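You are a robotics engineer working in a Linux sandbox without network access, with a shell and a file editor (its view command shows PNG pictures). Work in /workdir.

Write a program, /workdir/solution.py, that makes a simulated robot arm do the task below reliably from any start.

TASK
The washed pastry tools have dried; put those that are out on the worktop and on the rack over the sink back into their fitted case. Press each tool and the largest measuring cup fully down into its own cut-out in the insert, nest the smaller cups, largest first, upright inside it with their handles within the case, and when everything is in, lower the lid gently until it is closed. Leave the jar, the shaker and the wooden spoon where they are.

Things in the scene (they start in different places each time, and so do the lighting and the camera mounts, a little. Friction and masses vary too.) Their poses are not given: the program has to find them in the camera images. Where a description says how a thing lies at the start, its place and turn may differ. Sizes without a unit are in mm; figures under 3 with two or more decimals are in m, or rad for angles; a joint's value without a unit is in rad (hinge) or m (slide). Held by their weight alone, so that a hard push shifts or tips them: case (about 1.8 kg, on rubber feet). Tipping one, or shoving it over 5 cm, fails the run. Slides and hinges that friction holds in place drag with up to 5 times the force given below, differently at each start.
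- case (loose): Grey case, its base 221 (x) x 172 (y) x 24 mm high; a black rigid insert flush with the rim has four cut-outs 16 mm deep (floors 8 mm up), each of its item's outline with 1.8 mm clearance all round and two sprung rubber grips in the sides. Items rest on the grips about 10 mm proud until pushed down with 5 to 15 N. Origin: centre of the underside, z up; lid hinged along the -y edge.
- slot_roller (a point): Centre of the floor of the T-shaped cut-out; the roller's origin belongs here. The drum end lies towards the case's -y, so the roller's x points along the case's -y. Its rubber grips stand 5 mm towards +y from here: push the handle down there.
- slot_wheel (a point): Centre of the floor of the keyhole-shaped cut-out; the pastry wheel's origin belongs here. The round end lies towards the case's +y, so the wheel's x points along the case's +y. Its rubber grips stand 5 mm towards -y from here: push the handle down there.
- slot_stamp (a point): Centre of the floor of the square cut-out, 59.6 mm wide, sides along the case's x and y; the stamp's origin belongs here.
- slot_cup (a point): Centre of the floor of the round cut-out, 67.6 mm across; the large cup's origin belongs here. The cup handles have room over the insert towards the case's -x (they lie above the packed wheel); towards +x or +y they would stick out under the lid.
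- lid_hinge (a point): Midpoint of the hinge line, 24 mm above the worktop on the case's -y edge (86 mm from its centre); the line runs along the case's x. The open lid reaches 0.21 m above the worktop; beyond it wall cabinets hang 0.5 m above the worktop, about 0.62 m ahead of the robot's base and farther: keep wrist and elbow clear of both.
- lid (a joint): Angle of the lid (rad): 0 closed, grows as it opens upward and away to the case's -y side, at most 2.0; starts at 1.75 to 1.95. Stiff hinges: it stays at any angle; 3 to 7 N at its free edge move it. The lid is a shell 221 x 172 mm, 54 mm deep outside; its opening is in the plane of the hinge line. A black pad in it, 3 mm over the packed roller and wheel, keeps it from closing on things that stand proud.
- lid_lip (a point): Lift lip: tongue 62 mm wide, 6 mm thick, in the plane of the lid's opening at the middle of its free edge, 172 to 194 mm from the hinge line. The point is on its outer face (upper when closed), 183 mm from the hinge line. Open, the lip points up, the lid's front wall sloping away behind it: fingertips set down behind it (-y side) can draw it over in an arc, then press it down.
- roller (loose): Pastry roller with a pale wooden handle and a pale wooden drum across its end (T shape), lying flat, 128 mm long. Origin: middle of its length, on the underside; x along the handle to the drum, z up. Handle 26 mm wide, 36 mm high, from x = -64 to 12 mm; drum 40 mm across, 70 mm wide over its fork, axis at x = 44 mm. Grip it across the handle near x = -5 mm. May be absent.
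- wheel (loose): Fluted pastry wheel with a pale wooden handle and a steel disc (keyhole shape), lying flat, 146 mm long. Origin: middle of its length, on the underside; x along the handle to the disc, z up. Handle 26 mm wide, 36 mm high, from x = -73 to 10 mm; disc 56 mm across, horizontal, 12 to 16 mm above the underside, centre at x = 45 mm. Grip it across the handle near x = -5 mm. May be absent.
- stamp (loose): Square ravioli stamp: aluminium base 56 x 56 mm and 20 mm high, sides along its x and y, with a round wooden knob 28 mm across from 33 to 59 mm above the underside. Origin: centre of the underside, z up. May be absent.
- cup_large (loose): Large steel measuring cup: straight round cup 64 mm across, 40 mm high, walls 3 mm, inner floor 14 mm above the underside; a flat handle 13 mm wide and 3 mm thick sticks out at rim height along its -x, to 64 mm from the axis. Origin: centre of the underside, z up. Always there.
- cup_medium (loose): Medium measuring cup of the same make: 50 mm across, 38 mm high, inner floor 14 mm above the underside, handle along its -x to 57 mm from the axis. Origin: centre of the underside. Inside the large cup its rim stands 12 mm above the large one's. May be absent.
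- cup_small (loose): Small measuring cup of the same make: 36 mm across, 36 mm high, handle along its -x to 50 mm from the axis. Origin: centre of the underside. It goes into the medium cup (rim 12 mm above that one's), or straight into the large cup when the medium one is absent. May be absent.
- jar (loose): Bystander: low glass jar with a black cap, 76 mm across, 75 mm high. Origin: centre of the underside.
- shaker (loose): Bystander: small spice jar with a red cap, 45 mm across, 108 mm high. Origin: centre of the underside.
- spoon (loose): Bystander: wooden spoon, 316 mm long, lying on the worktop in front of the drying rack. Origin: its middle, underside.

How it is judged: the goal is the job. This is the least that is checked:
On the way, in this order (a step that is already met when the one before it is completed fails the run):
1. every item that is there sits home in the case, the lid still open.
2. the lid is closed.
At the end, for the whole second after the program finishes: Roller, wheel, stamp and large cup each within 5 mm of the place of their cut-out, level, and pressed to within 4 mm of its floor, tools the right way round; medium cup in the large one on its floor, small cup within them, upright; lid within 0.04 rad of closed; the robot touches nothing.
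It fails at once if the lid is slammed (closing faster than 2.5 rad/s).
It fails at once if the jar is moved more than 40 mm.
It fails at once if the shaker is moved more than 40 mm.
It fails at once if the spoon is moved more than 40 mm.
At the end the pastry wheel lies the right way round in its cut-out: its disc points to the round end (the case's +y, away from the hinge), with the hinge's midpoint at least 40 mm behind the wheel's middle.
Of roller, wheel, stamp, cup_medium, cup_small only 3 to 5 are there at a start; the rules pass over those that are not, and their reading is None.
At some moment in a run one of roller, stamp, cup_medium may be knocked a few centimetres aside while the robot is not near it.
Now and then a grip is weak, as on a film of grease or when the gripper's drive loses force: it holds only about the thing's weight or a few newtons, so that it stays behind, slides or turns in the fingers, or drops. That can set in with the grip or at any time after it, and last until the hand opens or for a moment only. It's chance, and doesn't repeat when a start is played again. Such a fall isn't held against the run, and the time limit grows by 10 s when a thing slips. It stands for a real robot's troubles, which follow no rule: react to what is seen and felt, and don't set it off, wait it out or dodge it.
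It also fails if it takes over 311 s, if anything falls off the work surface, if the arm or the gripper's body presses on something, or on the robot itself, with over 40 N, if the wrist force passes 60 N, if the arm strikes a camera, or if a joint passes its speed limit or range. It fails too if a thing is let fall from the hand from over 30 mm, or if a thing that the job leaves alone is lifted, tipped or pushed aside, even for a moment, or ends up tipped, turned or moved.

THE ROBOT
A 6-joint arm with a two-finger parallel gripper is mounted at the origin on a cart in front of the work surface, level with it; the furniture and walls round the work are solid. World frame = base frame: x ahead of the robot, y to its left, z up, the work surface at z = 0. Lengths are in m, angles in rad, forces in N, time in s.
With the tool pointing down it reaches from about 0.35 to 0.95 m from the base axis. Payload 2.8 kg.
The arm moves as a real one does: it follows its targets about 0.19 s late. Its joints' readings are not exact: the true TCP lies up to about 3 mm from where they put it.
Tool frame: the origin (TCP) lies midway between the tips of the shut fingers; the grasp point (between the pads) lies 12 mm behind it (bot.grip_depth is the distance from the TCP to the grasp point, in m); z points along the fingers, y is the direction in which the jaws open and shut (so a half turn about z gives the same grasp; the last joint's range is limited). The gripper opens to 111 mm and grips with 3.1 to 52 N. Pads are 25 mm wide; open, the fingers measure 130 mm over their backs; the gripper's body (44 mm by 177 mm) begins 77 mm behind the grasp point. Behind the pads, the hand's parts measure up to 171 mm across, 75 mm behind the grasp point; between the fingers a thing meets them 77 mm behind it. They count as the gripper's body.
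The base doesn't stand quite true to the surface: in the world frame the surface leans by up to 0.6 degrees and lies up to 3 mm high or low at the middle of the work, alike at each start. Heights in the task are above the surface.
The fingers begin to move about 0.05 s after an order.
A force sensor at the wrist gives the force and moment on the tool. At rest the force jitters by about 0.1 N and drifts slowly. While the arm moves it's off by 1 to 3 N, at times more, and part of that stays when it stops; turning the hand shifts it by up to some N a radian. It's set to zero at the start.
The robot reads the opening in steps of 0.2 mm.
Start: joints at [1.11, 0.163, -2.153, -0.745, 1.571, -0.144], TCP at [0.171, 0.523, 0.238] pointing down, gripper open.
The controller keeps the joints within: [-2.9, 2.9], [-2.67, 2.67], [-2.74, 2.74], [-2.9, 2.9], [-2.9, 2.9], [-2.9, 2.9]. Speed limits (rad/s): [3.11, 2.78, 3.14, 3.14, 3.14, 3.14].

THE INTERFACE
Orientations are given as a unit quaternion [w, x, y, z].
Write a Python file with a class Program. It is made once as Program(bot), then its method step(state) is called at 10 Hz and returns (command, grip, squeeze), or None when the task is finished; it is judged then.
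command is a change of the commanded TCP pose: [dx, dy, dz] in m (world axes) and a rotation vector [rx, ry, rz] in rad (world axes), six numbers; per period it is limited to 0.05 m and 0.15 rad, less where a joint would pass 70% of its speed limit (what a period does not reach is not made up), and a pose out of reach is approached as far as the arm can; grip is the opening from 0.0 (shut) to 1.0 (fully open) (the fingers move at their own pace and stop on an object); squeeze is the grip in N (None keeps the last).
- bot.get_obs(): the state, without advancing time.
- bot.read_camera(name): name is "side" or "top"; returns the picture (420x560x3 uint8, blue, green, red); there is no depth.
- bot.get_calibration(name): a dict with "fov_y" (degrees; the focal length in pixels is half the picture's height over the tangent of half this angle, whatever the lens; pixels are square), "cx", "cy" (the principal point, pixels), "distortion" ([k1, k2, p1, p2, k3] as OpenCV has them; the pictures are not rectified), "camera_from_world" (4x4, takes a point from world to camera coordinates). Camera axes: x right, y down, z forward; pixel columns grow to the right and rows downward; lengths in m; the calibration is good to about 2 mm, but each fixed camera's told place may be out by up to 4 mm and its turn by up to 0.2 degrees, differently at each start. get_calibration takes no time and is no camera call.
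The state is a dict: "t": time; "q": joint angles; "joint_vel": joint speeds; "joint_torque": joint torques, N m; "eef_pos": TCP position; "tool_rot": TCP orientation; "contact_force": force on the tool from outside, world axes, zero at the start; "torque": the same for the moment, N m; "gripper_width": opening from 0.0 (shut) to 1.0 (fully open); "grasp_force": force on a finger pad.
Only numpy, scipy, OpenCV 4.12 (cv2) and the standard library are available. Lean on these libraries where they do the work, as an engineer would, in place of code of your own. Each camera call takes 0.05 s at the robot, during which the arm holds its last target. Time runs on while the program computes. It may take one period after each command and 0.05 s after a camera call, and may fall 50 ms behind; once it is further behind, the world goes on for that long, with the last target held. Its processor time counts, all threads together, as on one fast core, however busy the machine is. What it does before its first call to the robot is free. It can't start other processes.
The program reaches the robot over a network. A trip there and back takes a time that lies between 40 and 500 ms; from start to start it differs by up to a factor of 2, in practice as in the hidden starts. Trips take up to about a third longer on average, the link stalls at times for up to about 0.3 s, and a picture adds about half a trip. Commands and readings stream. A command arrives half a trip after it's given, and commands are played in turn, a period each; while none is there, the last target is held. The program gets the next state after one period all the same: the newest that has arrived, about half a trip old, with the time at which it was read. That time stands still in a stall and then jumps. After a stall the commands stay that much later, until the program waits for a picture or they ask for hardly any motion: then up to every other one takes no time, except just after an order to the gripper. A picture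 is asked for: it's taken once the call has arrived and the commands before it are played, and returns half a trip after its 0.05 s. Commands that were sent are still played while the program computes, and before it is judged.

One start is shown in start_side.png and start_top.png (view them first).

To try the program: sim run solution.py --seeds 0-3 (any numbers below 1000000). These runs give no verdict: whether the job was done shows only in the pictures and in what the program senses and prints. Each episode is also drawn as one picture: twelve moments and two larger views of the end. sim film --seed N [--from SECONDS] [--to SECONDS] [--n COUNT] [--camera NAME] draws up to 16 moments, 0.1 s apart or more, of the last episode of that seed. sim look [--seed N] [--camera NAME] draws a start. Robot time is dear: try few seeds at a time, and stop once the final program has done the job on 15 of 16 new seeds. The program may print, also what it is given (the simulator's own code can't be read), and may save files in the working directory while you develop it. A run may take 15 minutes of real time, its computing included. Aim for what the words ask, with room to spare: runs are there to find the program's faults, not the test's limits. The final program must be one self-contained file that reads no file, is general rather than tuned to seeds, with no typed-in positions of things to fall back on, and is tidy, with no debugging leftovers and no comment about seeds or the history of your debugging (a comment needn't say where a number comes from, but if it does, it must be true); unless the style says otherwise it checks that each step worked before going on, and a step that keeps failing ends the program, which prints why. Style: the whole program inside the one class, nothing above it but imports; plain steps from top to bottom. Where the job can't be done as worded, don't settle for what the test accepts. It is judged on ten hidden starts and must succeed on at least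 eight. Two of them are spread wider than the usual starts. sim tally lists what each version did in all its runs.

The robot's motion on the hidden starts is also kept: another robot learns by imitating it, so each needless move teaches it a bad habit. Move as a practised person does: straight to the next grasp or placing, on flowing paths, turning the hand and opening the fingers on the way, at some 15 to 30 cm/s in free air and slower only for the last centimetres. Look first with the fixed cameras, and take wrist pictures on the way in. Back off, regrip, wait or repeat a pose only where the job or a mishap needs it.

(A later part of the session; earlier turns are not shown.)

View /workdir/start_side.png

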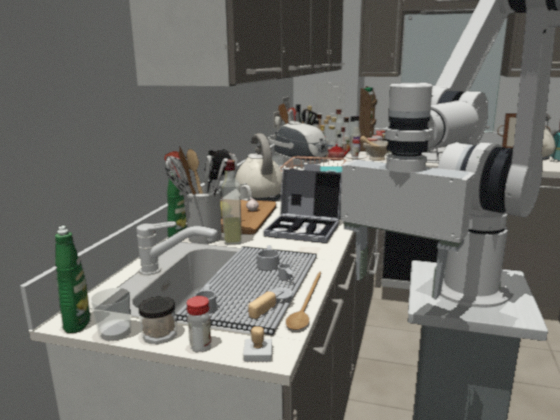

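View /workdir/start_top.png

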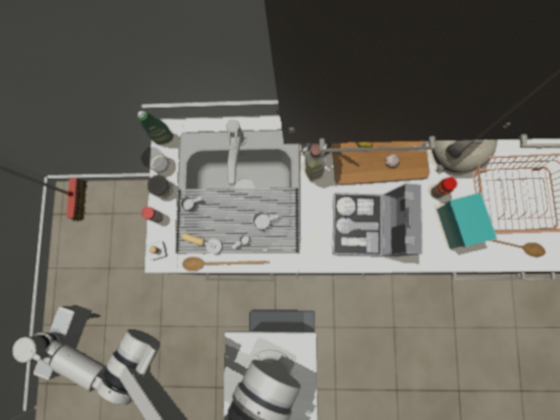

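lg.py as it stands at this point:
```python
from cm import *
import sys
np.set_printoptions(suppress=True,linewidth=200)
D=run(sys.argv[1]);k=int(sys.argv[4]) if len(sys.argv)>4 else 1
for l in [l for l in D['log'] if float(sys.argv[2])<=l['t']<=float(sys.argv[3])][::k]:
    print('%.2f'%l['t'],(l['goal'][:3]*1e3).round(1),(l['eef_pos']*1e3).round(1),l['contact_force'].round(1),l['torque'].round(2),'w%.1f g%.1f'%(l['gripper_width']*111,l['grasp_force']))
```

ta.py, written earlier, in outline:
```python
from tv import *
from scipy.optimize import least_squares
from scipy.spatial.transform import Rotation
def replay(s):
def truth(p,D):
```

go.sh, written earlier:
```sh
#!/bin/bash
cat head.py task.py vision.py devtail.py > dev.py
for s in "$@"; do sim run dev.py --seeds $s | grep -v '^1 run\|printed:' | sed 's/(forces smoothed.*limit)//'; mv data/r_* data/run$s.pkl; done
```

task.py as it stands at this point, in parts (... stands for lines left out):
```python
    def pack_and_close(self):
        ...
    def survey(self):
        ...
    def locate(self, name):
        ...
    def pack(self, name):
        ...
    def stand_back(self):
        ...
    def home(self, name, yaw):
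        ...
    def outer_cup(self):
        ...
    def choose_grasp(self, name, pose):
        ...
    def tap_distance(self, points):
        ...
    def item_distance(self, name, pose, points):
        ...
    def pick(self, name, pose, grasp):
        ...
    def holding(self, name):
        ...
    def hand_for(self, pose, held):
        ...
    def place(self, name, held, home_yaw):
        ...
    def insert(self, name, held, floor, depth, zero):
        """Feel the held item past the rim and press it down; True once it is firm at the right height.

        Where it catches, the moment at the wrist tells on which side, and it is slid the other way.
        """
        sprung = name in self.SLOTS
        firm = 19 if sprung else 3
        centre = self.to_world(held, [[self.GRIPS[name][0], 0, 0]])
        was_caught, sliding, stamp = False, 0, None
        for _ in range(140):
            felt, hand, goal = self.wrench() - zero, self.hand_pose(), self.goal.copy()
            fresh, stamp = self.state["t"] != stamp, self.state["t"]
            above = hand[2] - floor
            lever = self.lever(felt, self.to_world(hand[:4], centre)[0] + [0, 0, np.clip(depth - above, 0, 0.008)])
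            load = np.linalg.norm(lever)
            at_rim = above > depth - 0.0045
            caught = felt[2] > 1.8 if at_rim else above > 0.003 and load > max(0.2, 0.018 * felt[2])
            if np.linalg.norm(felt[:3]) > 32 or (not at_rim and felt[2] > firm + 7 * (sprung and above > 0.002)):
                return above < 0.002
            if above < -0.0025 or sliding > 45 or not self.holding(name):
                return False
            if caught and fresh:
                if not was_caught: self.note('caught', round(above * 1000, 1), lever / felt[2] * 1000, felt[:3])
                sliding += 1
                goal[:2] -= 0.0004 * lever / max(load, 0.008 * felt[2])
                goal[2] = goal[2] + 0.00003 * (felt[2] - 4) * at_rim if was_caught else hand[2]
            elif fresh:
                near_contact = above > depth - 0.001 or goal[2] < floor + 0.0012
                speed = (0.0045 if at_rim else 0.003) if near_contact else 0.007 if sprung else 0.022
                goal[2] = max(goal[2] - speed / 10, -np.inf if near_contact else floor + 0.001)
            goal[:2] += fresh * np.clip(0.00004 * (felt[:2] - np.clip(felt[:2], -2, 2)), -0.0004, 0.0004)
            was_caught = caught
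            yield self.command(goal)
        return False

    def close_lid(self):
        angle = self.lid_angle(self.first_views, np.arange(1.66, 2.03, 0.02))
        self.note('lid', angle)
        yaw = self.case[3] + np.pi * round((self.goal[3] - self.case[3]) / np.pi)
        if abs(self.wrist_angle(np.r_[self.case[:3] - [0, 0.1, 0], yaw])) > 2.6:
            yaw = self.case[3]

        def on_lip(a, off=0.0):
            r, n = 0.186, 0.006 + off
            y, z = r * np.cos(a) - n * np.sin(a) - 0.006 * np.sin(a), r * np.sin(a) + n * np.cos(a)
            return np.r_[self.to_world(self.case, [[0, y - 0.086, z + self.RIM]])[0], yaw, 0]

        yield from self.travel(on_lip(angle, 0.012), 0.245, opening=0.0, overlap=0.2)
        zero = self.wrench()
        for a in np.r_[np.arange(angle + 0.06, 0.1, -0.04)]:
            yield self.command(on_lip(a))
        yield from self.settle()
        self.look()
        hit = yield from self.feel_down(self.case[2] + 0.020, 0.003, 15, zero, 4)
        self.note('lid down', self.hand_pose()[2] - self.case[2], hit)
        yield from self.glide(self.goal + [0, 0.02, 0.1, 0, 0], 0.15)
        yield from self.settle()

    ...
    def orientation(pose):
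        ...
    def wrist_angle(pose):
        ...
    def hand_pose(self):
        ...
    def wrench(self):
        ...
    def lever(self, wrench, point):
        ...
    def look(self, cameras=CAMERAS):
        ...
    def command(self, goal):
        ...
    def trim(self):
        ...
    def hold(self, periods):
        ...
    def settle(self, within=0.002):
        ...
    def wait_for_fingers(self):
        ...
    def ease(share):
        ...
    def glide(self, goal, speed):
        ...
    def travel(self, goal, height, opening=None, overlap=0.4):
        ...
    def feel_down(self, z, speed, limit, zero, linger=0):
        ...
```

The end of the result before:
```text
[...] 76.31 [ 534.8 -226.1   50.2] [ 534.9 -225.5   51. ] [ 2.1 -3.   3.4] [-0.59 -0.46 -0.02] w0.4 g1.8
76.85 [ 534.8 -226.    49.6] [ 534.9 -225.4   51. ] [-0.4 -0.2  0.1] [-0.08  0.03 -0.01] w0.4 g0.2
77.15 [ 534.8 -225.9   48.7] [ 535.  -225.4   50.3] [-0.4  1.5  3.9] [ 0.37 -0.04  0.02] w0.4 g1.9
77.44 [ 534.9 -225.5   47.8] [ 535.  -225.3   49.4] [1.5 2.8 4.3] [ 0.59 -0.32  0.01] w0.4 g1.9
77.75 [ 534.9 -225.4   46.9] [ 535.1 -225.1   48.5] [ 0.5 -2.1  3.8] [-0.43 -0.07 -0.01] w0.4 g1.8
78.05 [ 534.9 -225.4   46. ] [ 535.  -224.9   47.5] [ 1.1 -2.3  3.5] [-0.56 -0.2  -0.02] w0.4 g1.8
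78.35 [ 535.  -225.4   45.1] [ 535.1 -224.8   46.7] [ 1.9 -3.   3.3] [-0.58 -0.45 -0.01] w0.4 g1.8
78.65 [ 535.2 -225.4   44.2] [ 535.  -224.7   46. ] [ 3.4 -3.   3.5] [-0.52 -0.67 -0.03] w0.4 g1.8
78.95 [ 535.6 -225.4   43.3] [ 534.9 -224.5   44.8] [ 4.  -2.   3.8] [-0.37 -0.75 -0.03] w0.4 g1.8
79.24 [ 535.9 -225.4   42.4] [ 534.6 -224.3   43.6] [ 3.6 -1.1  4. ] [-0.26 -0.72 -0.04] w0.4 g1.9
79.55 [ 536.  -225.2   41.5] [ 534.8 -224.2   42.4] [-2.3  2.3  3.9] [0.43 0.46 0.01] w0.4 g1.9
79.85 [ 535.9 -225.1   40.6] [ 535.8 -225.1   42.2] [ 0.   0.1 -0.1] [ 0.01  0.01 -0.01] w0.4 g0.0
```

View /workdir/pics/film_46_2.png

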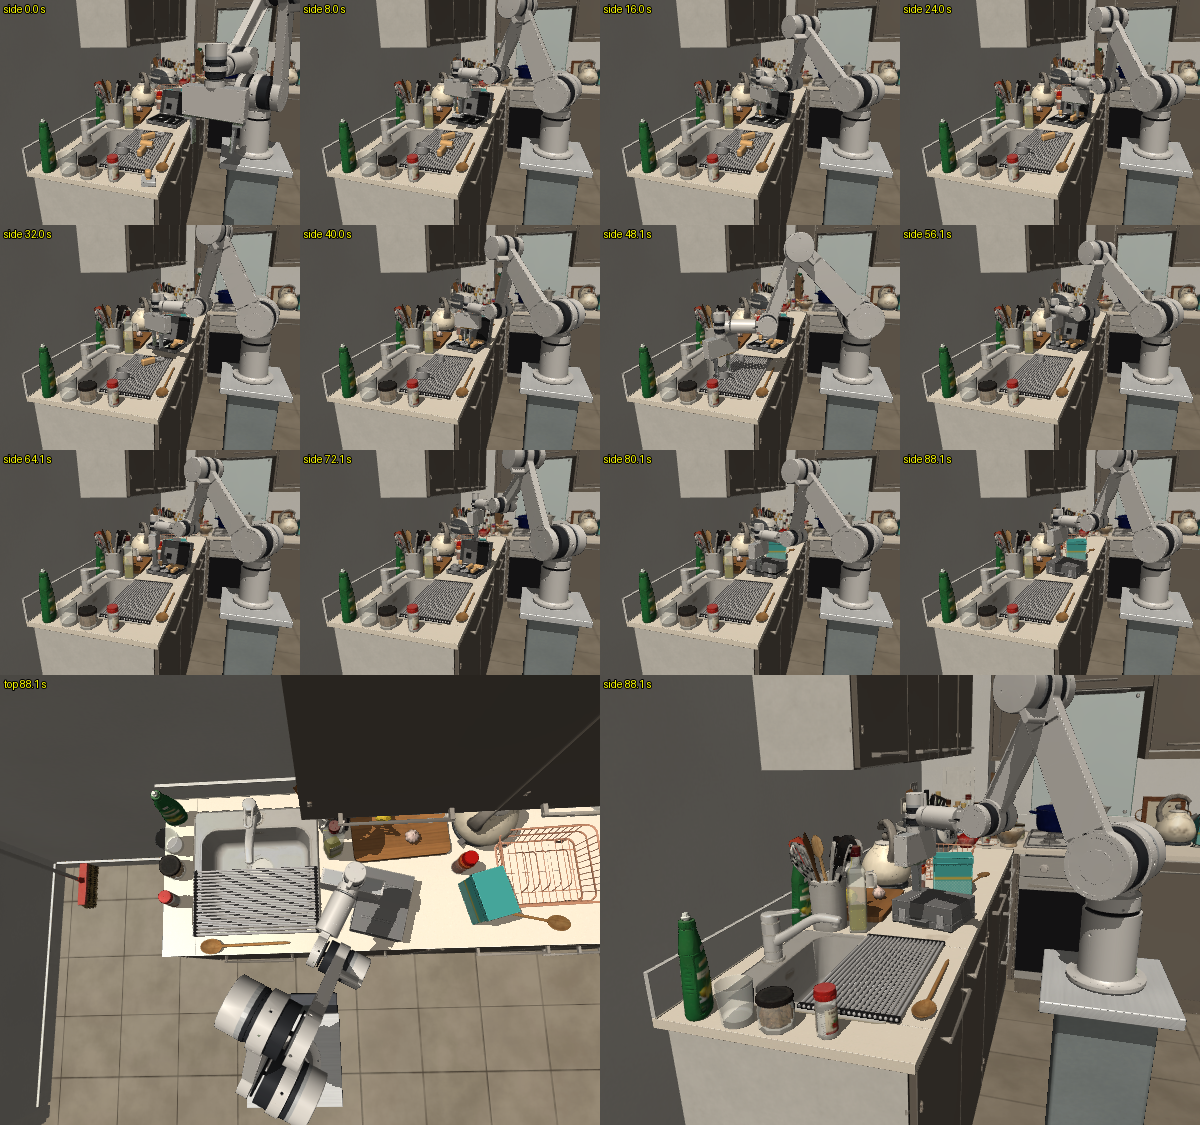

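```bash
cd /workdir; python3 - <<'E'
s=open('task.py').read()
s=s.replace("above > 0.003 and load > max(0.2, 0.018 * felt[2])","above > 0.003 and max(0.25, 0.02 * felt[2]) < load < 0.1 * felt[2]")
s=s.replace('''        for a in np.r_[np.arange(angle + 0.06, 0.1, -0.04)]:
            yield self.command(on_lip(a))
        yield from self.settle()
        self.look()
''','''        a, pace = angle + 0.065, 0.0
        while a > 0.004:
            pace = min(pace + 0.01, 0.055, 0.003 + 0.17 * a)
            a -= pace
            yield self.command(on_lip(a))
''').replace("0.003, 15, zero, 4)","0.003, 11, zero, 4)")
open('task.py','w').write(s)
E
./go.sh 3 4 5 6 7 8 | grep -v 'width\|held\| case '
```

```text
seed 3: ran (70.66 s, 1.91 s of it while the program computed)
  peaks : {'wrist_N': 26.06, 'joint_speed': 0.47}
    0.2 stamp [ 0.41   0.413 -0.002  1.351] [0.41  0.413 0.032 1.351 0.   ]
    11.8 caught 12.6 [22.839 -3.761] [-1.794  0.995  6.198]
    13.6 caught 12.8 [-26.561 -17.985] [0.49  1.172 6.447]
    16.7 caught 12.5 [ 2.633 10.429] [-6.672 -5.386  2.554]
    20.6 seat True [ 0.143  1.532 -0.071] [-3.324  7.769 21.177]
    21.1 roller [0.572 0.07  0.014 1.117] [0.569 0.065 0.034 1.117 0.   ]
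    33.8 seat True [ 0.288  0.958 -0.617] [ 0.484  6.701 19.322]
    34.2 cups {'cup_medium': 8.3, 'cup_large': 7.3, 'cup_small': -4.2}
    34.2 cup_large [ 0.481 -0.036  0.014 -2.592] [ 0.481 -0.036  0.036 -2.592  0.   ]
    47.1 seat True [ 0.317 -0.275 -0.128] [-7.678  5.609 20.63 ]
    47.5 cups {'cup_medium': 9.2, 'cup_small': -4.2}
    47.5 MOVED cup_medium [-0.023  0.066 -0.    -0.05 ]
    47.5 cup_medium [ 0.538  0.302  0.015 -1.392] [ 0.538  0.302  0.043 -1.392  0.   ]
    59.5 seat True [ 0.022  0.519 -0.04 ] [-0.386  0.57   4.847]
    59.9 cups {'cup_small': -4.1}
    59.9 lid 1.76
    67.8 lid down 0.0295619183643838 [-3.34   3.066 16.445  0.782  0.659  0.015]
seed 3 drawn, picture: /workdir/pics/film_47_3.png
seed 4: ran (98.47 s, 2.72 s of it while the program computed)
  peaks : {'wrist_N': 25.93, 'joint_speed': 0.46}
    0.2 stamp [ 0.478  0.385 -0.002  0.578] [0.478 0.385 0.032 0.971 0.   ]
    12.0 caught 11.9 [ 3.369 24.432] [-0.291 -0.426  1.831]
    13.1 caught 7.9 [24.749 -8.348] [-7.583  2.725 10.634]
    13.6 caught 7.0 [ 24.008 -16.136] [-7.356  2.087  8.682]
    14.5 caught 6.9 [28.654 -0.692] [-8.925  5.237  9.344]
    17.3 seat True [-2.587 -0.295 -0.216] [ 6.399 -3.567 19.606]
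    17.8 wheel [0.573 0.313 0.015 0.85 ] [0.57  0.308 0.035 0.85  0.   ]
    31.3 seat True [ 0.226 -0.104  0.053] [-8.509  8.14  20.509]
    31.7 cups {'cup_large': 10.6, 'cup_medium': 10.5, 'cup_small': 8.3}
    31.7 cup_large [ 0.53  -0.035  0.014 -2.942] [ 0.53  -0.035  0.036  0.45   0.   ]
    35.9 FAILED
    38.4 cups {'cup_large': 10.2, 'cup_medium': 9.9, 'cup_small': 8.5}
    38.4 cup_large [ 0.53  -0.035  0.014 -2.992] [ 0.53  -0.035  0.036  0.4    0.   ]
    43.0 FAILED
    45.3 cups {'cup_large': 10.5, 'cup_medium': 10.0, 'cup_small': 8.6}
    45.3 cup_large [ 0.529 -0.035  0.014 -3.092] [ 0.529 -0.035  0.036  0.3    0.   ]
    58.8 seat True [ 0.19  -0.3   -0.073] [-12.922   5.873  19.074]
    59.2 cups {'cup_medium': 10.4, 'cup_small': 8.5}
    59.2 cup_medium [0.541 0.1   0.014 2.908] [0.541 0.1   0.043 0.017 0.   ]
    73.0 seat True [ 0.084  0.436 -0.013] [-0.768 -0.075  5.326]
    73.5 cups {'cup_small': 8.2}
    73.5 cup_small [0.617 0.139 0.015 2.108] [ 0.617  0.139  0.042 -0.533  0.   ]
    85.6 seat True [ 0.398  0.244 -0.313] [-0.347  0.231  4.302]
    86.0 lid 1.86
    95.5 lid down 0.029974598639852242 [-9.347  4.125 12.031  0.88   1.985 -0.   ]
seed 4 drawn, picture: /workdir/pics/film_48_4.png
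seed 5: ran (63.0 s, 2.56 s of it while the program computed)
  peaks : {'wrist_N': 36.73, 'joint_speed': 0.43}
    0.2 roller [0.461 0.016 0.014 4.533] [0.462 0.021 0.034 1.391 0.   ]
    11.6 caught 12.1 [ 4.354 42.769] [0.23  2.059 5.836]
    14.8 seat True [-0.02  -1.818 -0.399] [-2.202  6.379 21.345]
    15.3 wheel [0.508 0.298 0.014 0.619] [0.503 0.294 0.034 0.619 0.   ]
    27.9 seat True [ 0.914 -0.079  0.53 ] [-10.009   4.729  21.473]
    28.4 cups {'cup_large': 11.2, 'cup_small': 2.3, 'cup_medium': -5.7}
    28.4 cup_large [0.549 0.132 0.014 2.558] [0.549 0.132 0.036 2.558 0.   ]
    39.0 caught 12.3 [-19.183  29.704] [ 0.437 -1.895  2.048]
    42.0 seat True [ 1.271 -0.921 -0.052] [-3.305  1.66  19.117]
    42.6 cups {'cup_small': 3.9, 'cup_medium': -5.5}
    42.6 cups {'cup_small': 3.9, 'cup_medium': -5.5}
    42.6 cup_small [ 0.623  0.024  0.015 -0.642] [ 0.623  0.024  0.042 -0.892  0.   ]
    51.9 seat True [ 0.376  0.344 -0.071] [-0.582  0.856  4.686]
    52.4 lid 1.78
    60.0 lid down 0.0299990507130772 [-9.068  2.959 12.152  0.577  1.834 -0.043]
seed 5 drawn, picture: /workdir/pics/film_49_5.png
seed 6: ran (97.82 s, 2.21 s of it while the program computed)
  peaks : {'wrist_N': 41.71, 'joint_speed': 0.48}
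    0.3 stamp [ 0.503  0.406 -0.002  0.173] [0.503 0.406 0.032 1.352 0.   ]
    11.9 caught 12.7 [42.254 41.793] [-1.085 -0.623  3.761]
    13.6 caught 12.3 [ -2.271 -20.474] [-3.208 11.409 19.324]
    13.7 seat False [-1.917 -1.158 12.015] [-5.387 18.037 29.171]
    14.3 roller [0.542 0.24  0.014 1.995] [0.544 0.236 0.034 1.995 0.   ]
    26.9 caught 11.9 [22.172 46.052] [-0.236 -0.057  3.462]
    30.4 seat True [ 0.782 -2.37  -0.463] [-5.564  8.081 25.184]
    30.8 wheel [0.452 0.134 0.014 2.043] [ 0.455  0.129  0.034 -1.099  0.   ]
    42.8 seat True [ 1.08  -0.577  0.579] [-5.296  4.231 19.035]
    43.3 cups {'cup_small': 7.0, 'cup_medium': 6.1, 'cup_large': 4.5}
    43.3 cup_large [ 0.487 -0.036  0.014  0.208] [ 0.487 -0.036  0.036 -2.933  0.   ]
    47.9 FAILED
    50.5 cups {'cup_small': 6.8, 'cup_medium': 4.6, 'cup_large': 4.0}
    50.5 cup_large [ 0.486 -0.032  0.014 -0.092] [ 0.486 -0.032  0.036 -0.092  0.   ]
    59.9 caught 12.9 [ 0.029 53.577] [-0.6   -0.417  2.746]
    62.5 caught 6.6 [-19.86    5.364] [ 8.26  -0.581 12.284]
    64.4 seat True [-2.339 -1.296 -0.025] [-6.342  3.961 19.344]
    65.0 cups {'cup_small': 6.9, 'cup_medium': 6.1}
    65.0 cup_medium [0.622 0.231 0.015 0.558] [0.622 0.231 0.043 0.308 0.   ]
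    76.0 seat True [0.137 0.486 0.06 ] [ 4.532 -1.963  4.391]
    76.5 cups {'cup_small': 6.7}
    76.5 cup_small [0.55  0.106 0.014 1.808] [ 0.55   0.106  0.041 -1.333  0.   ]
    86.8 seat True [ 0.496  0.358 -0.182] [-1.191  0.207  6.067]
    87.3 lid 1.9400000000000002
    94.8 lid down 0.03462835852220149 [-15.933  -1.786  36.974  -0.212   3.129   0.027]
seed 6 drawn, picture: /workdir/pics/film_50_6.png
seed 7: ran (81.6 s, 2.27 s of it while the program computed)
  peaks : {'wrist_N': 37.74, 'joint_speed': 0.49}
    0.3 stamp [ 0.449  0.401 -0.002  0.108] [0.449 0.401 0.032 1.286 0.   ]
    11.7 caught 12.7 [14.033 -2.122] [-9.943  4.293 16.526]
    13.6 caught 13.0 [-78.566  29.281] [0.328 0.128 3.559]
    15.7 caught 12.8 [24.436  3.915] [-3.253 -0.137  9.385]
    15.9 seat False [ 0.871  1.023 12.485] [-18.309   7.16   29.543]
    16.5 roller [0.545 0.155 0.014 5.454] [0.542 0.159 0.034 2.312 0.   ]
    28.6 seat True [ 0.223  0.279 -0.268] [-4.141  4.751 21.049]
    29.1 wheel [ 0.524 -0.013  0.014  2.988] [ 0.53  -0.014  0.034 -0.153  0.   ]
    41.4 seat True [ 0.662 -0.478  0.166] [-12.435   3.688  20.711]
    41.9 cups {'cup_large': 9.2, 'cup_small': 5.0, 'cup_medium': -4.9}
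    41.9 cup_large [0.481 0.057 0.014 0.208] [0.481 0.057 0.036 0.208 0.   ]
    47.2 FAILED
    49.7 cups {'cup_large': 9.2, 'cup_small': 5.4, 'cup_medium': -4.8}
    49.7 cup_large [0.478 0.058 0.014 0.508] [0.478 0.058 0.036 0.508 0.   ]
    60.3 seat True [ 1.229 -0.075  0.062] [-7.282  3.247 19.243]
    61.0 cups {'cup_small': 5.3, 'cup_medium': -6.7}
    61.0 cups {'cup_small': 5.3, 'cup_medium': -6.7}
    61.0 cup_small [0.62  0.065 0.015 0.658] [0.62  0.065 0.042 0.658 0.   ]
    70.5 seat True [ 0.232  0.369 -0.074] [-0.455  0.806  3.363]
    71.0 lid 1.8
    78.7 lid down 0.029973151136850354 [-3.155  0.096 16.581  0.115  0.695 -0.036]
seed 7 drawn, picture: /workdir/pics/film_51_7.png
seed 8: ran (85.83 s, 2.94 s of it while the program computed)
  peaks : {'wrist_N': 23.55, 'joint_speed': 0.45}
    0.2 stamp [ 0.436  0.397 -0.002  0.936] [0.436 0.397 0.032 1.329 0.   ]
    14.2 seat True [0.291 0.56  0.041] [-3.419  6.85  20.489]
    14.6 roller [0.459 0.016 0.014 4.572] [0.459 0.021 0.034 1.43  0.   ]
    25.7 seat True [ 0.396  0.003 -0.302] [-3.157  5.876 22.259]
    26.3 wheel [0.488 0.272 0.014 3.427] [0.494 0.274 0.034 0.285 0.   ]
    39.1 seat True [ 0.869 -0.535  0.593] [-11.47    0.789  19.641]
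    39.5 cups {'cup_large': 10.1, 'cup_small': 7.3, 'cup_medium': -2.1}
    39.5 cup_large [0.57  0.143 0.015 3.108] [ 0.57   0.143  0.037 -0.033  0.   ]
    51.0 caught 8.6 [29.867 -1.231] [-8.394  0.786  9.136]
    54.3 seat True [-1.527 -1.296 -0.176] [-2.941  4.285 21.931]
    54.7 cups {'cup_small': 7.1, 'cup_medium': -2.0}
    54.7 cup_medium [ 0.601  0.308  0.015 -0.042] [ 0.601  0.308  0.043 -0.042  0.   ]
    60.5 FAILED
    63.3 cups {'cup_medium': -2.1, 'cup_small': -3.7}
    63.3 cup_medium [0.601 0.308 0.015 1.508] [0.601 0.308 0.043 1.508 0.   ]
    67.6 FAILED
    70.6 cups {'cup_medium': -2.1, 'cup_small': -4.5}
    70.6 cup_medium [ 0.601  0.308  0.015 -0.042] [ 0.601  0.308  0.043 -0.042  0.   ]
    75.0 FAILED
    77.6 cups {'cup_medium': -2.1, 'cup_small': -4.2}
    77.6 cup_medium [ 0.601  0.308  0.015 -0.042] [ 0.601  0.308  0.043 -0.042  0.   ]
    81.6 FAILED
    Stopped: the cup_medium could not be packed
seed 8 drawn, picture: /workdir/pics/film_52_8.png
```

```bash
cd /workdir; python3 lg.py 4 35.2 36.3; python3 lg.py 7 46.4 47.5; echo; python3 lg.py 7 10.9 16;  cat > te.py <<'E'
from ta import *
o=[]
for s in sys.argv[1:]:
    p,F,D=replay(s)
    print(s,[n[2:] for n in D['note'] if n[1]=='held'][0],[round(n[2]*1e3,1) for n in D['note'] if n[1]=='width'],np.array([n[2] for n in D['note'] if n[1]=='case'])[:,[0,1,3]].round(1).tolist())
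    if 'stamp' not in F[1][2]['loose']: continue
    q=F[1][2]['loose']['stamp'];p.camera=p.corrected(F[-1][2]['corr']);c=F[-1][2]['case'];p.case=c
    for k in (0,1):
        r=p.fit_tool(F[k][0],'stamp',q)[0];o.append(crop(p,F[k][0][1],r,p.item_edges('stamp',r,'side')[0][::2],63,5));print('  ',r*1e3,F[k][1]['eef_pos']*1e3)
    for k in (2,3):
        r=p.home('stamp',0);r[:3]=F[k][1]['eef_pos']-[0,0,.0348];o.append(crop(p,F[k][0][1],r,p.item_edges('stamp',r,'side')[0][::2],45,7))
    r=p.home('stamp',0);o.append(crop(p,F[4][0][0],r,p.item_edges('stamp',r,'top')[0][::2],45,7));o.append(crop(p,F[5][0][1],r,p.item_edges('stamp',r,'side')[0][::2],45,7))
sheet(o,6)
E
python3 te.py 2 3 4 6 7 8
```

View /workdir/v.png

```text
35.50 [530.2 -35.   53. ] [529.6 -34.4  36.4] [0.4 0.1 0.4] [-0.07 -0.07  0.01] w62.3 g3.5
35.60 [530.2 -35.   68.9] [529.6 -34.3  36.4] [ 0.5 -0.2  0.1] [-0.09 -0.06 -0.  ] w62.3 g3.5
35.70 [530.2 -35.   85.3] [529.2 -34.3  38.2] [ 0.3  0.3 -1.5] [-0.02 -0.01 -0.01] w62.3 g3.5
35.80 [530.4 -35.6  99. ] [529.5 -34.3  47.4] [ 1.   0.2 -1.7] [-0.01  0.03 -0.01] w62.3 g3.5
35.90 [530.4 -35.6 103.9] [531.  -34.6  62.7] [ 1.8 -0.1  0.6] [ 0.02 -0.01 -0.01] w46.6 g0.0
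36.00 [530.4 -35.6 116.6] [531.3 -34.7  78.9] [ 1.1 -1.9  0.2] [-0.   -0.02  0.01] w21.9 g0.0
36.10 [530.4 -35.6 134.3] [531.  -34.7  93. ] [-1.   2.1 -0.9] [ 0.01  0.02 -0.01] w3.3 g0.0
36.20 [530.4 -35.6 154.2] [530.9 -34.6 102.6] [0.9 1.2 0. ] [ 0.01 -0.01  0.  ] w0.4 g0.0
36.30 [530.  -34.7 173.4] [529.8 -34.4 111.8] [1.3 0.5 0.6] [0.   0.   0.02] w0.4 g0.0
46.77 [481.   56.7  52.9] [480.9  57.2  36.8] [ 0.1 -0.3  1.1] [-0.05 -0.05 -0.01] w64.6 g16.0
46.87 [481.   56.7  68.8] [480.9  57.2  36.8] [ 0.4 -0.5  1.1] [-0.02 -0.03 -0.01] w64.6 g16.0
46.97 [481.   56.6  85.4] [479.3  57.2  36.8] [-0.7 -1.  -2.9] [-0.02  0.03 -0.  ] w64.6 g16.0
47.07 [482.9  52.1  99.2] [479.5  57.2  44.9] [-0.6  0.5 -1.8] [0.01 0.02 0.  ] w62.1 g16.0
47.17 [482.9  52.1 104.1] [481.1  57.2  59.8] [-1.8  0.3 -0.3] [ 0.05 -0.01 -0.01] w53.9 g0.0
47.27 [482.9  52.1 116.8] [481.6  57.1  76.3] [0.7 0.1 1.3] [-0.01  0.   -0.01] w29.4 g0.0
47.37 [482.9  52.1 134.4] [481.1  57.2  90.6] [ 1.2 -1.   1.2] [-0.02  0.01  0.  ] w6.4 g0.0
47.47 [482.9  52.1 154.3] [481.3  57.2 100.3] [ 0.3 -0.7  0. ] [-0.01  0.01  0.01] w0.9 g0.0

10.99 [ 584.8 -287.6   54.1] [ 585.1 -287.1   56.3] [ 0.5  0.3 -1.5] [ 0.    0.01 -0.01] w27.4 g30.0
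11.09 [ 584.8 -287.6   53.4] [ 585.  -287.1   55.8] [ 0.3  0.  -1.9] [-0.01 -0.01 -0.02] w27.4 g30.0
11.19 [ 584.8 -287.6   52.7] [ 585.  -287.1   55.3] [-0.   0.4 -1.5] [ 0.01 -0.   -0.01] w27.4 g30.0
11.29 [ 584.8 -287.6   52. ] [ 585.  -287.1   54.9] [ 0.1 -0.3 -1.7] [-0.    0.    0.01] w27.4 g30.0
11.37 [ 584.8 -287.6   51.3] [ 585.  -287.1   54.5] [ 0.1  0.  -1.8] [-0.    0.01  0.  ] w27.4 g30.0
11.37 [ 584.8 -287.6   51.3] [ 585.  -287.1   54.5] [ 0.1  0.  -1.8] [-0.    0.01  0.  ] w27.4 g30.0
11.37 [ 584.8 -287.6   51.3] [ 585.  -287.1   54.5] [ 0.1  0.  -1.8] [-0.    0.01  0.  ] w27.4 g30.0
11.69 [ 584.1 -287.4   53.7] [ 585.3 -287.5   53.7] [-10.3   4.4  15. ] [0.93 2.1  0.14] w27.4 g29.9
11.79 [ 583.3 -287.4   54.1] [ 585.4 -287.6   53.8] [-11.1   4.8  16.1] [1.08 2.37 0.15] w27.4 g29.9
11.89 [ 582.6 -287.    54.7] [ 585.4 -287.7   53.6] [-15.3   7.   21.4] [1.44 3.09 0.21] w27.4 g29.9
11.93 [ 581.8 -286.7   55.3] [ 585.4 -287.7   53.6] [-15.7   7.3  22.7] [1.53 3.27 0.21] w27.4 g29.9
12.09 [ 581.  -286.6   56. ] [ 585.2 -287.6   53.5] [-11.5   3.7  24.1] [0.7  2.16 0.17] w27.4 g30.0
12.19 [ 580.5 -286.4   56.6] [ 585.  -287.6   53.4] [-6.9  2.6 23.3] [0.42 1.15 0.18] w27.4 g30.1
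12.29 [ 580.1 -286.2   57.1] [ 584.5 -287.6   53.3] [ 0.6  1.1 17.9] [ 0.04 -0.49  0.08] w27.4 g30.2
12.39 [ 579.7 -286.3   57.2] [ 583.3 -287.2   53.1] [-1.5 -0.1  6.9] [0.01 0.11 0.02] w27.4 g30.0
12.49 [ 579.8 -286.3   56.5] [ 580.9 -286.    51.8] [ 2.4 -0.8 -1.7] [-0.23 -0.6   0.09] w27.4 g30.0
12.59 [ 579.8 -286.3   55.8] [ 580.8 -286.1   53.6] [ 1.4 -0.2 -3. ] [-0.07 -0.34  0.05] w27.4 g30.0
12.69 [ 579.8 -286.3   55.3] [ 580.6 -286.2   56.1] [-0.1  0.6 -1.4] [ 0.   -0.01 -0.01] w27.4 g30.0
12.79 [ 579.8 -286.3   54.9] [ 580.3 -286.3   57.4] [ 0.1  0.2 -1.5] [ 0.01 -0.02 -0.01] w27.4 g30.0
12.89 [ 579.8 -286.3   54.4] [ 580.2 -286.3   57.6] [ 0.4  0.2 -1.6] [ 0.02 -0.01 -0.01] w27.4 g30.0
12.99 [ 579.8 -286.3   54. ] [ 580.1 -286.3   57.5] [ 0.2  0.2 -1.8] [0.01 0.01 0.01] w27.4 g30.0
13.09 [ 579.8 -286.3   53.5] [ 580.2 -286.4   57.6] [ 0.   0.2 -1.5] [-0.01 -0.01 -0.01] w27.4 g30.0
13.19 [ 579.8 -286.3   53.1] [ 580.1 -286.3   57.5] [ 0.2  0.1 -1.8] [ 0.01  0.   -0.02] w27.4 g30.0
13.29 [ 579.8 -286.3   52.6] [ 580.1 -286.3   57.5] [ 0.3  0.2 -1.5] [ 0.01 -0.01 -0.02] w27.4 g30.0
13.39 [ 579.8 -286.3   52.2] [ 580.  -286.3   57.2] [-0.1 -0.3 -1.6] [ 0.02 -0.01  0.01] w27.4 g30.0
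13.49 [ 579.8 -286.3   51.5] [ 579.4 -285.8   55.3] [ 0.5 -0.3 -1.5] [ 0.01 -0.03  0.  ] w27.4 g30.0
13.59 [ 580.1 -286.5   54. ] [ 579.4 -285.8   54. ] [-0.1  0.2  2.1] [ 0.13  0.22 -0.01] w27.4 g29.9
13.69 [ 580.5 -286.7   54.1] [ 579.8 -286.1   53.9] [0.4 0.1 5.5] [ 0.12  0.12 -0.02] w27.4 g29.9
13.79 [ 580.9 -286.7   54.2] [ 580.1 -286.1   53.7] [ 1.4 -0.1  6.2] [ 0.02 -0.07 -0.01] w27.4 g29.9
13.89 [ 581.3 -286.7   54.4] [ 580.2 -286.1   53.5] [2.4 0.2 7.1] [ 0.01 -0.26  0.03] w27.4 g29.9
13.99 [ 581.7 -286.7   54.5] [ 580.3 -286.1   53.6] [2.3 0.3 7.2] [ 0.01 -0.27  0.02] w27.4 g29.9
14.09 [ 582.2 -286.7   54.7] [ 580.2 -286.1   53.5] [2.2 0.1 7.2] [ 0.   -0.25  0.01] w27.4 g29.9
14.19 [ 582.6 -286.7   54.8] [ 580.2 -286.1   53.5] [2.3 0.2 7.3] [ 0.01 -0.27  0.01] w27.4 g29.9
14.29 [ 583.  -286.7   54.9] [ 580.2 -286.1   53.5] [2.4 0.2 7.2] [ 0.02 -0.25  0.  ] w27.4 g29.9
14.39 [ 583.4 -286.7   55.1] [ 580.2 -286.1   53.6] [2.  0.2 7.3] [ 0.01 -0.26 -0.  ] w27.4 g29.9
14.49 [ 583.9 -286.7   55.2] [ 580.3 -286.2   53.6] [2.  0.2 7.1] [ 0.02 -0.26  0.01] w27.4 g29.9
14.59 [ 584.3 -286.6   55.3] [ 580.3 -286.2   53.6] [2.  0.5 6.3] [-0.01 -0.21  0.02] w27.4 g29.9
14.69 [ 584.7 -286.6   55.4] [ 580.4 -286.2   53.5] [1.3 0.1 4.6] [ 0.01 -0.13  0.03] w27.4 g29.9
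14.79 [ 585.  -286.4   55.4] [ 580.7 -286.4   53.4] [0.5 0.7 3.2] [ 0.03 -0.04  0.02] w27.4 g29.9
14.89 [ 585.  -286.4   54.7] [ 581.  -286.7   53.3] [ 0.4 -0.2 -1.5] [-0.01 -0.08 -0.  ] w27.4 g30.0
14.99 [ 585.  -286.4   54. ] [ 581.7 -287.1   53.7] [-0.6  0.3 -1.6] [ 0.16 -0.01  0.02] w27.4 g30.0
15.09 [ 585.  -286.4   53.3] [ 582.5 -287.7   54.3] [ 0.4 -0.1 -0.9] [ 0.03 -0.01 -0.  ] w27.4 g30.0
15.19 [ 585.  -286.4   52.6] [ 583.1 -288.1   54.7] [ 0.1  0.3 -1.7] [ 0.02  0.01 -0.  ] w27.4 g30.0
15.28 [ 585.  -286.4   51.9] [ 583.7 -287.8   54.9] [ 0.2 -0.6 -1.4] [-0.05 -0.02  0.  ] w27.4 g30.0
15.39 [ 585.  -286.4   51.2] [ 584.5 -286.9   55.1] [ 0.3 -0.3 -1.2] [-0.   -0.01  0.01] w27.4 g30.0
15.49 [ 585.  -286.4   50.5] [ 584.8 -286.4   55.2] [ 0.   0.  -1.6] [ 0.01 -0.01  0.  ] w27.4 g30.0
15.59 [ 585.  -286.4   49.8] [ 585.  -286.1   55.1] [-0.7 -0.2 -1.5] [-0.   -0.01  0.01] w27.4 g30.0
15.69 [ 584.6 -286.5   53.8] [ 584.8 -285.9   53.8] [-3.6 -0.   7.9] [-0.01  0.55 -0.  ] w27.4 g30.0
15.79 [ 583.8 -286.3   54.4] [ 585.5 -286.4   53.6] [-12.6   4.8  21.9] [0.97 2.51 0.13] w27.4 g30.0
15.89 [ 585.7 -286.5   56.5] [ 585.7 -286.5   53.5] [-18.7   7.2  28. ] [1.43 3.68 0.2 ] w27.4 g29.9
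15.99 [ 585.7 -286.5   56.5] [ 585.8 -286.6   53.5] [-20.7   8.   30.9] [1.56 4.1  0.22] w27.4 g29.9
2 (array([ -1.64,   1.51, -34.74]), np.float64(-1.1875143024332235)) [27.6, 25.9, 25.9, 64.3, 35.6] [[510.6, -319.1, -259.4], [510.0, -319.9, -261.2], [510.1, -320.1, -258.7], [510.0, -320.1, -258.1]]
   [413.4  397.45  -1.84 427.42] [171.14 522.21 237.79]
   [416.27 398.26  -1.84 418.05] [415.6  399.45  32.9 ]
3 (array([ -3.57,   0.63, -34.81]), np.float64(0.008023609472598947)) [27.6, 25.9, 64.6, 50.0] [[488.8, -358.4, -76.2], [487.6, -358.6, -76.2], [488.0, -359.0, -76.9]]
   [ 408.85  410.07   -1.85 1360.56] [171.13 522.23 237.83]
   [ 408.79  410.38   -1.85 1341.81] [410.56 413.42  32.96]
4 (array([ -0.57,   0.16, -34.68]), np.float64(-0.38796734218689455)) [27.6, 25.9, 62.8, 62.8, 63.2, 48.4, 35.8] [[505.4, -293.6, -261.9], [505.8, -294.2, -260.6], [505.5, -294.4, -260.0]]
   [478.65 384.19  -1.63 578.29] [171.15 522.21 237.83]
   [477.84 384.31  -1.63 595.47] [479.22 384.88  33.05]
6 (array([ -2.24,   1.94, -34.75]), np.float64(-1.1850521447057871)) [27.6, 25.9, 25.9, 64.6, 64.6, 48.6, 34.3] [[493.8, -262.8, -165.0], [490.9, -262.6, -156.9], [490.8, -263.0, -158.1], [491.1, -263.2, -157.5]]
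   [500.21 404.06  -1.51 176.56] [171.15 522.21 237.81]
   [502.9  403.87  -1.51 146.88] [503.54 406.07  33.24]
7 (array([ -2.28,   1.29, -34.8 ]), np.float64(-1.1784388968869448)) [27.6, 25.9, 25.9, 64.6, 64.6, 34.3] [[526.1, -248.1, -210.0], [523.6, -247.9, -208.7], [523.3, -248.1, -208.1], [523.1, -248.3, -211.9]]
   [447.75 398.03  -1.72 114.06] [171.14 522.2  237.83]
   [448.25 397.72  -1.72  54.69] [450.13 400.55  33.07]
8 (array([ -0.46,   0.98, -34.8 ]), np.float64(-0.4024697290227768)) [27.6, 26.1, 25.9, 64.6, 0.4, 0.4, 0.4, 0.4] [[501.7, -255.7, -1.2], [502.1, -256.2, 1.3], [502.6, -256.2, 1.3], [502.8, -256.2, 0.6]]
   [435.37 396.99  -1.77 933.14] [171.13 522.22 237.83]
   [435.49 397.24  -1.77 919.07] [436.17 397.58  33.03]
```

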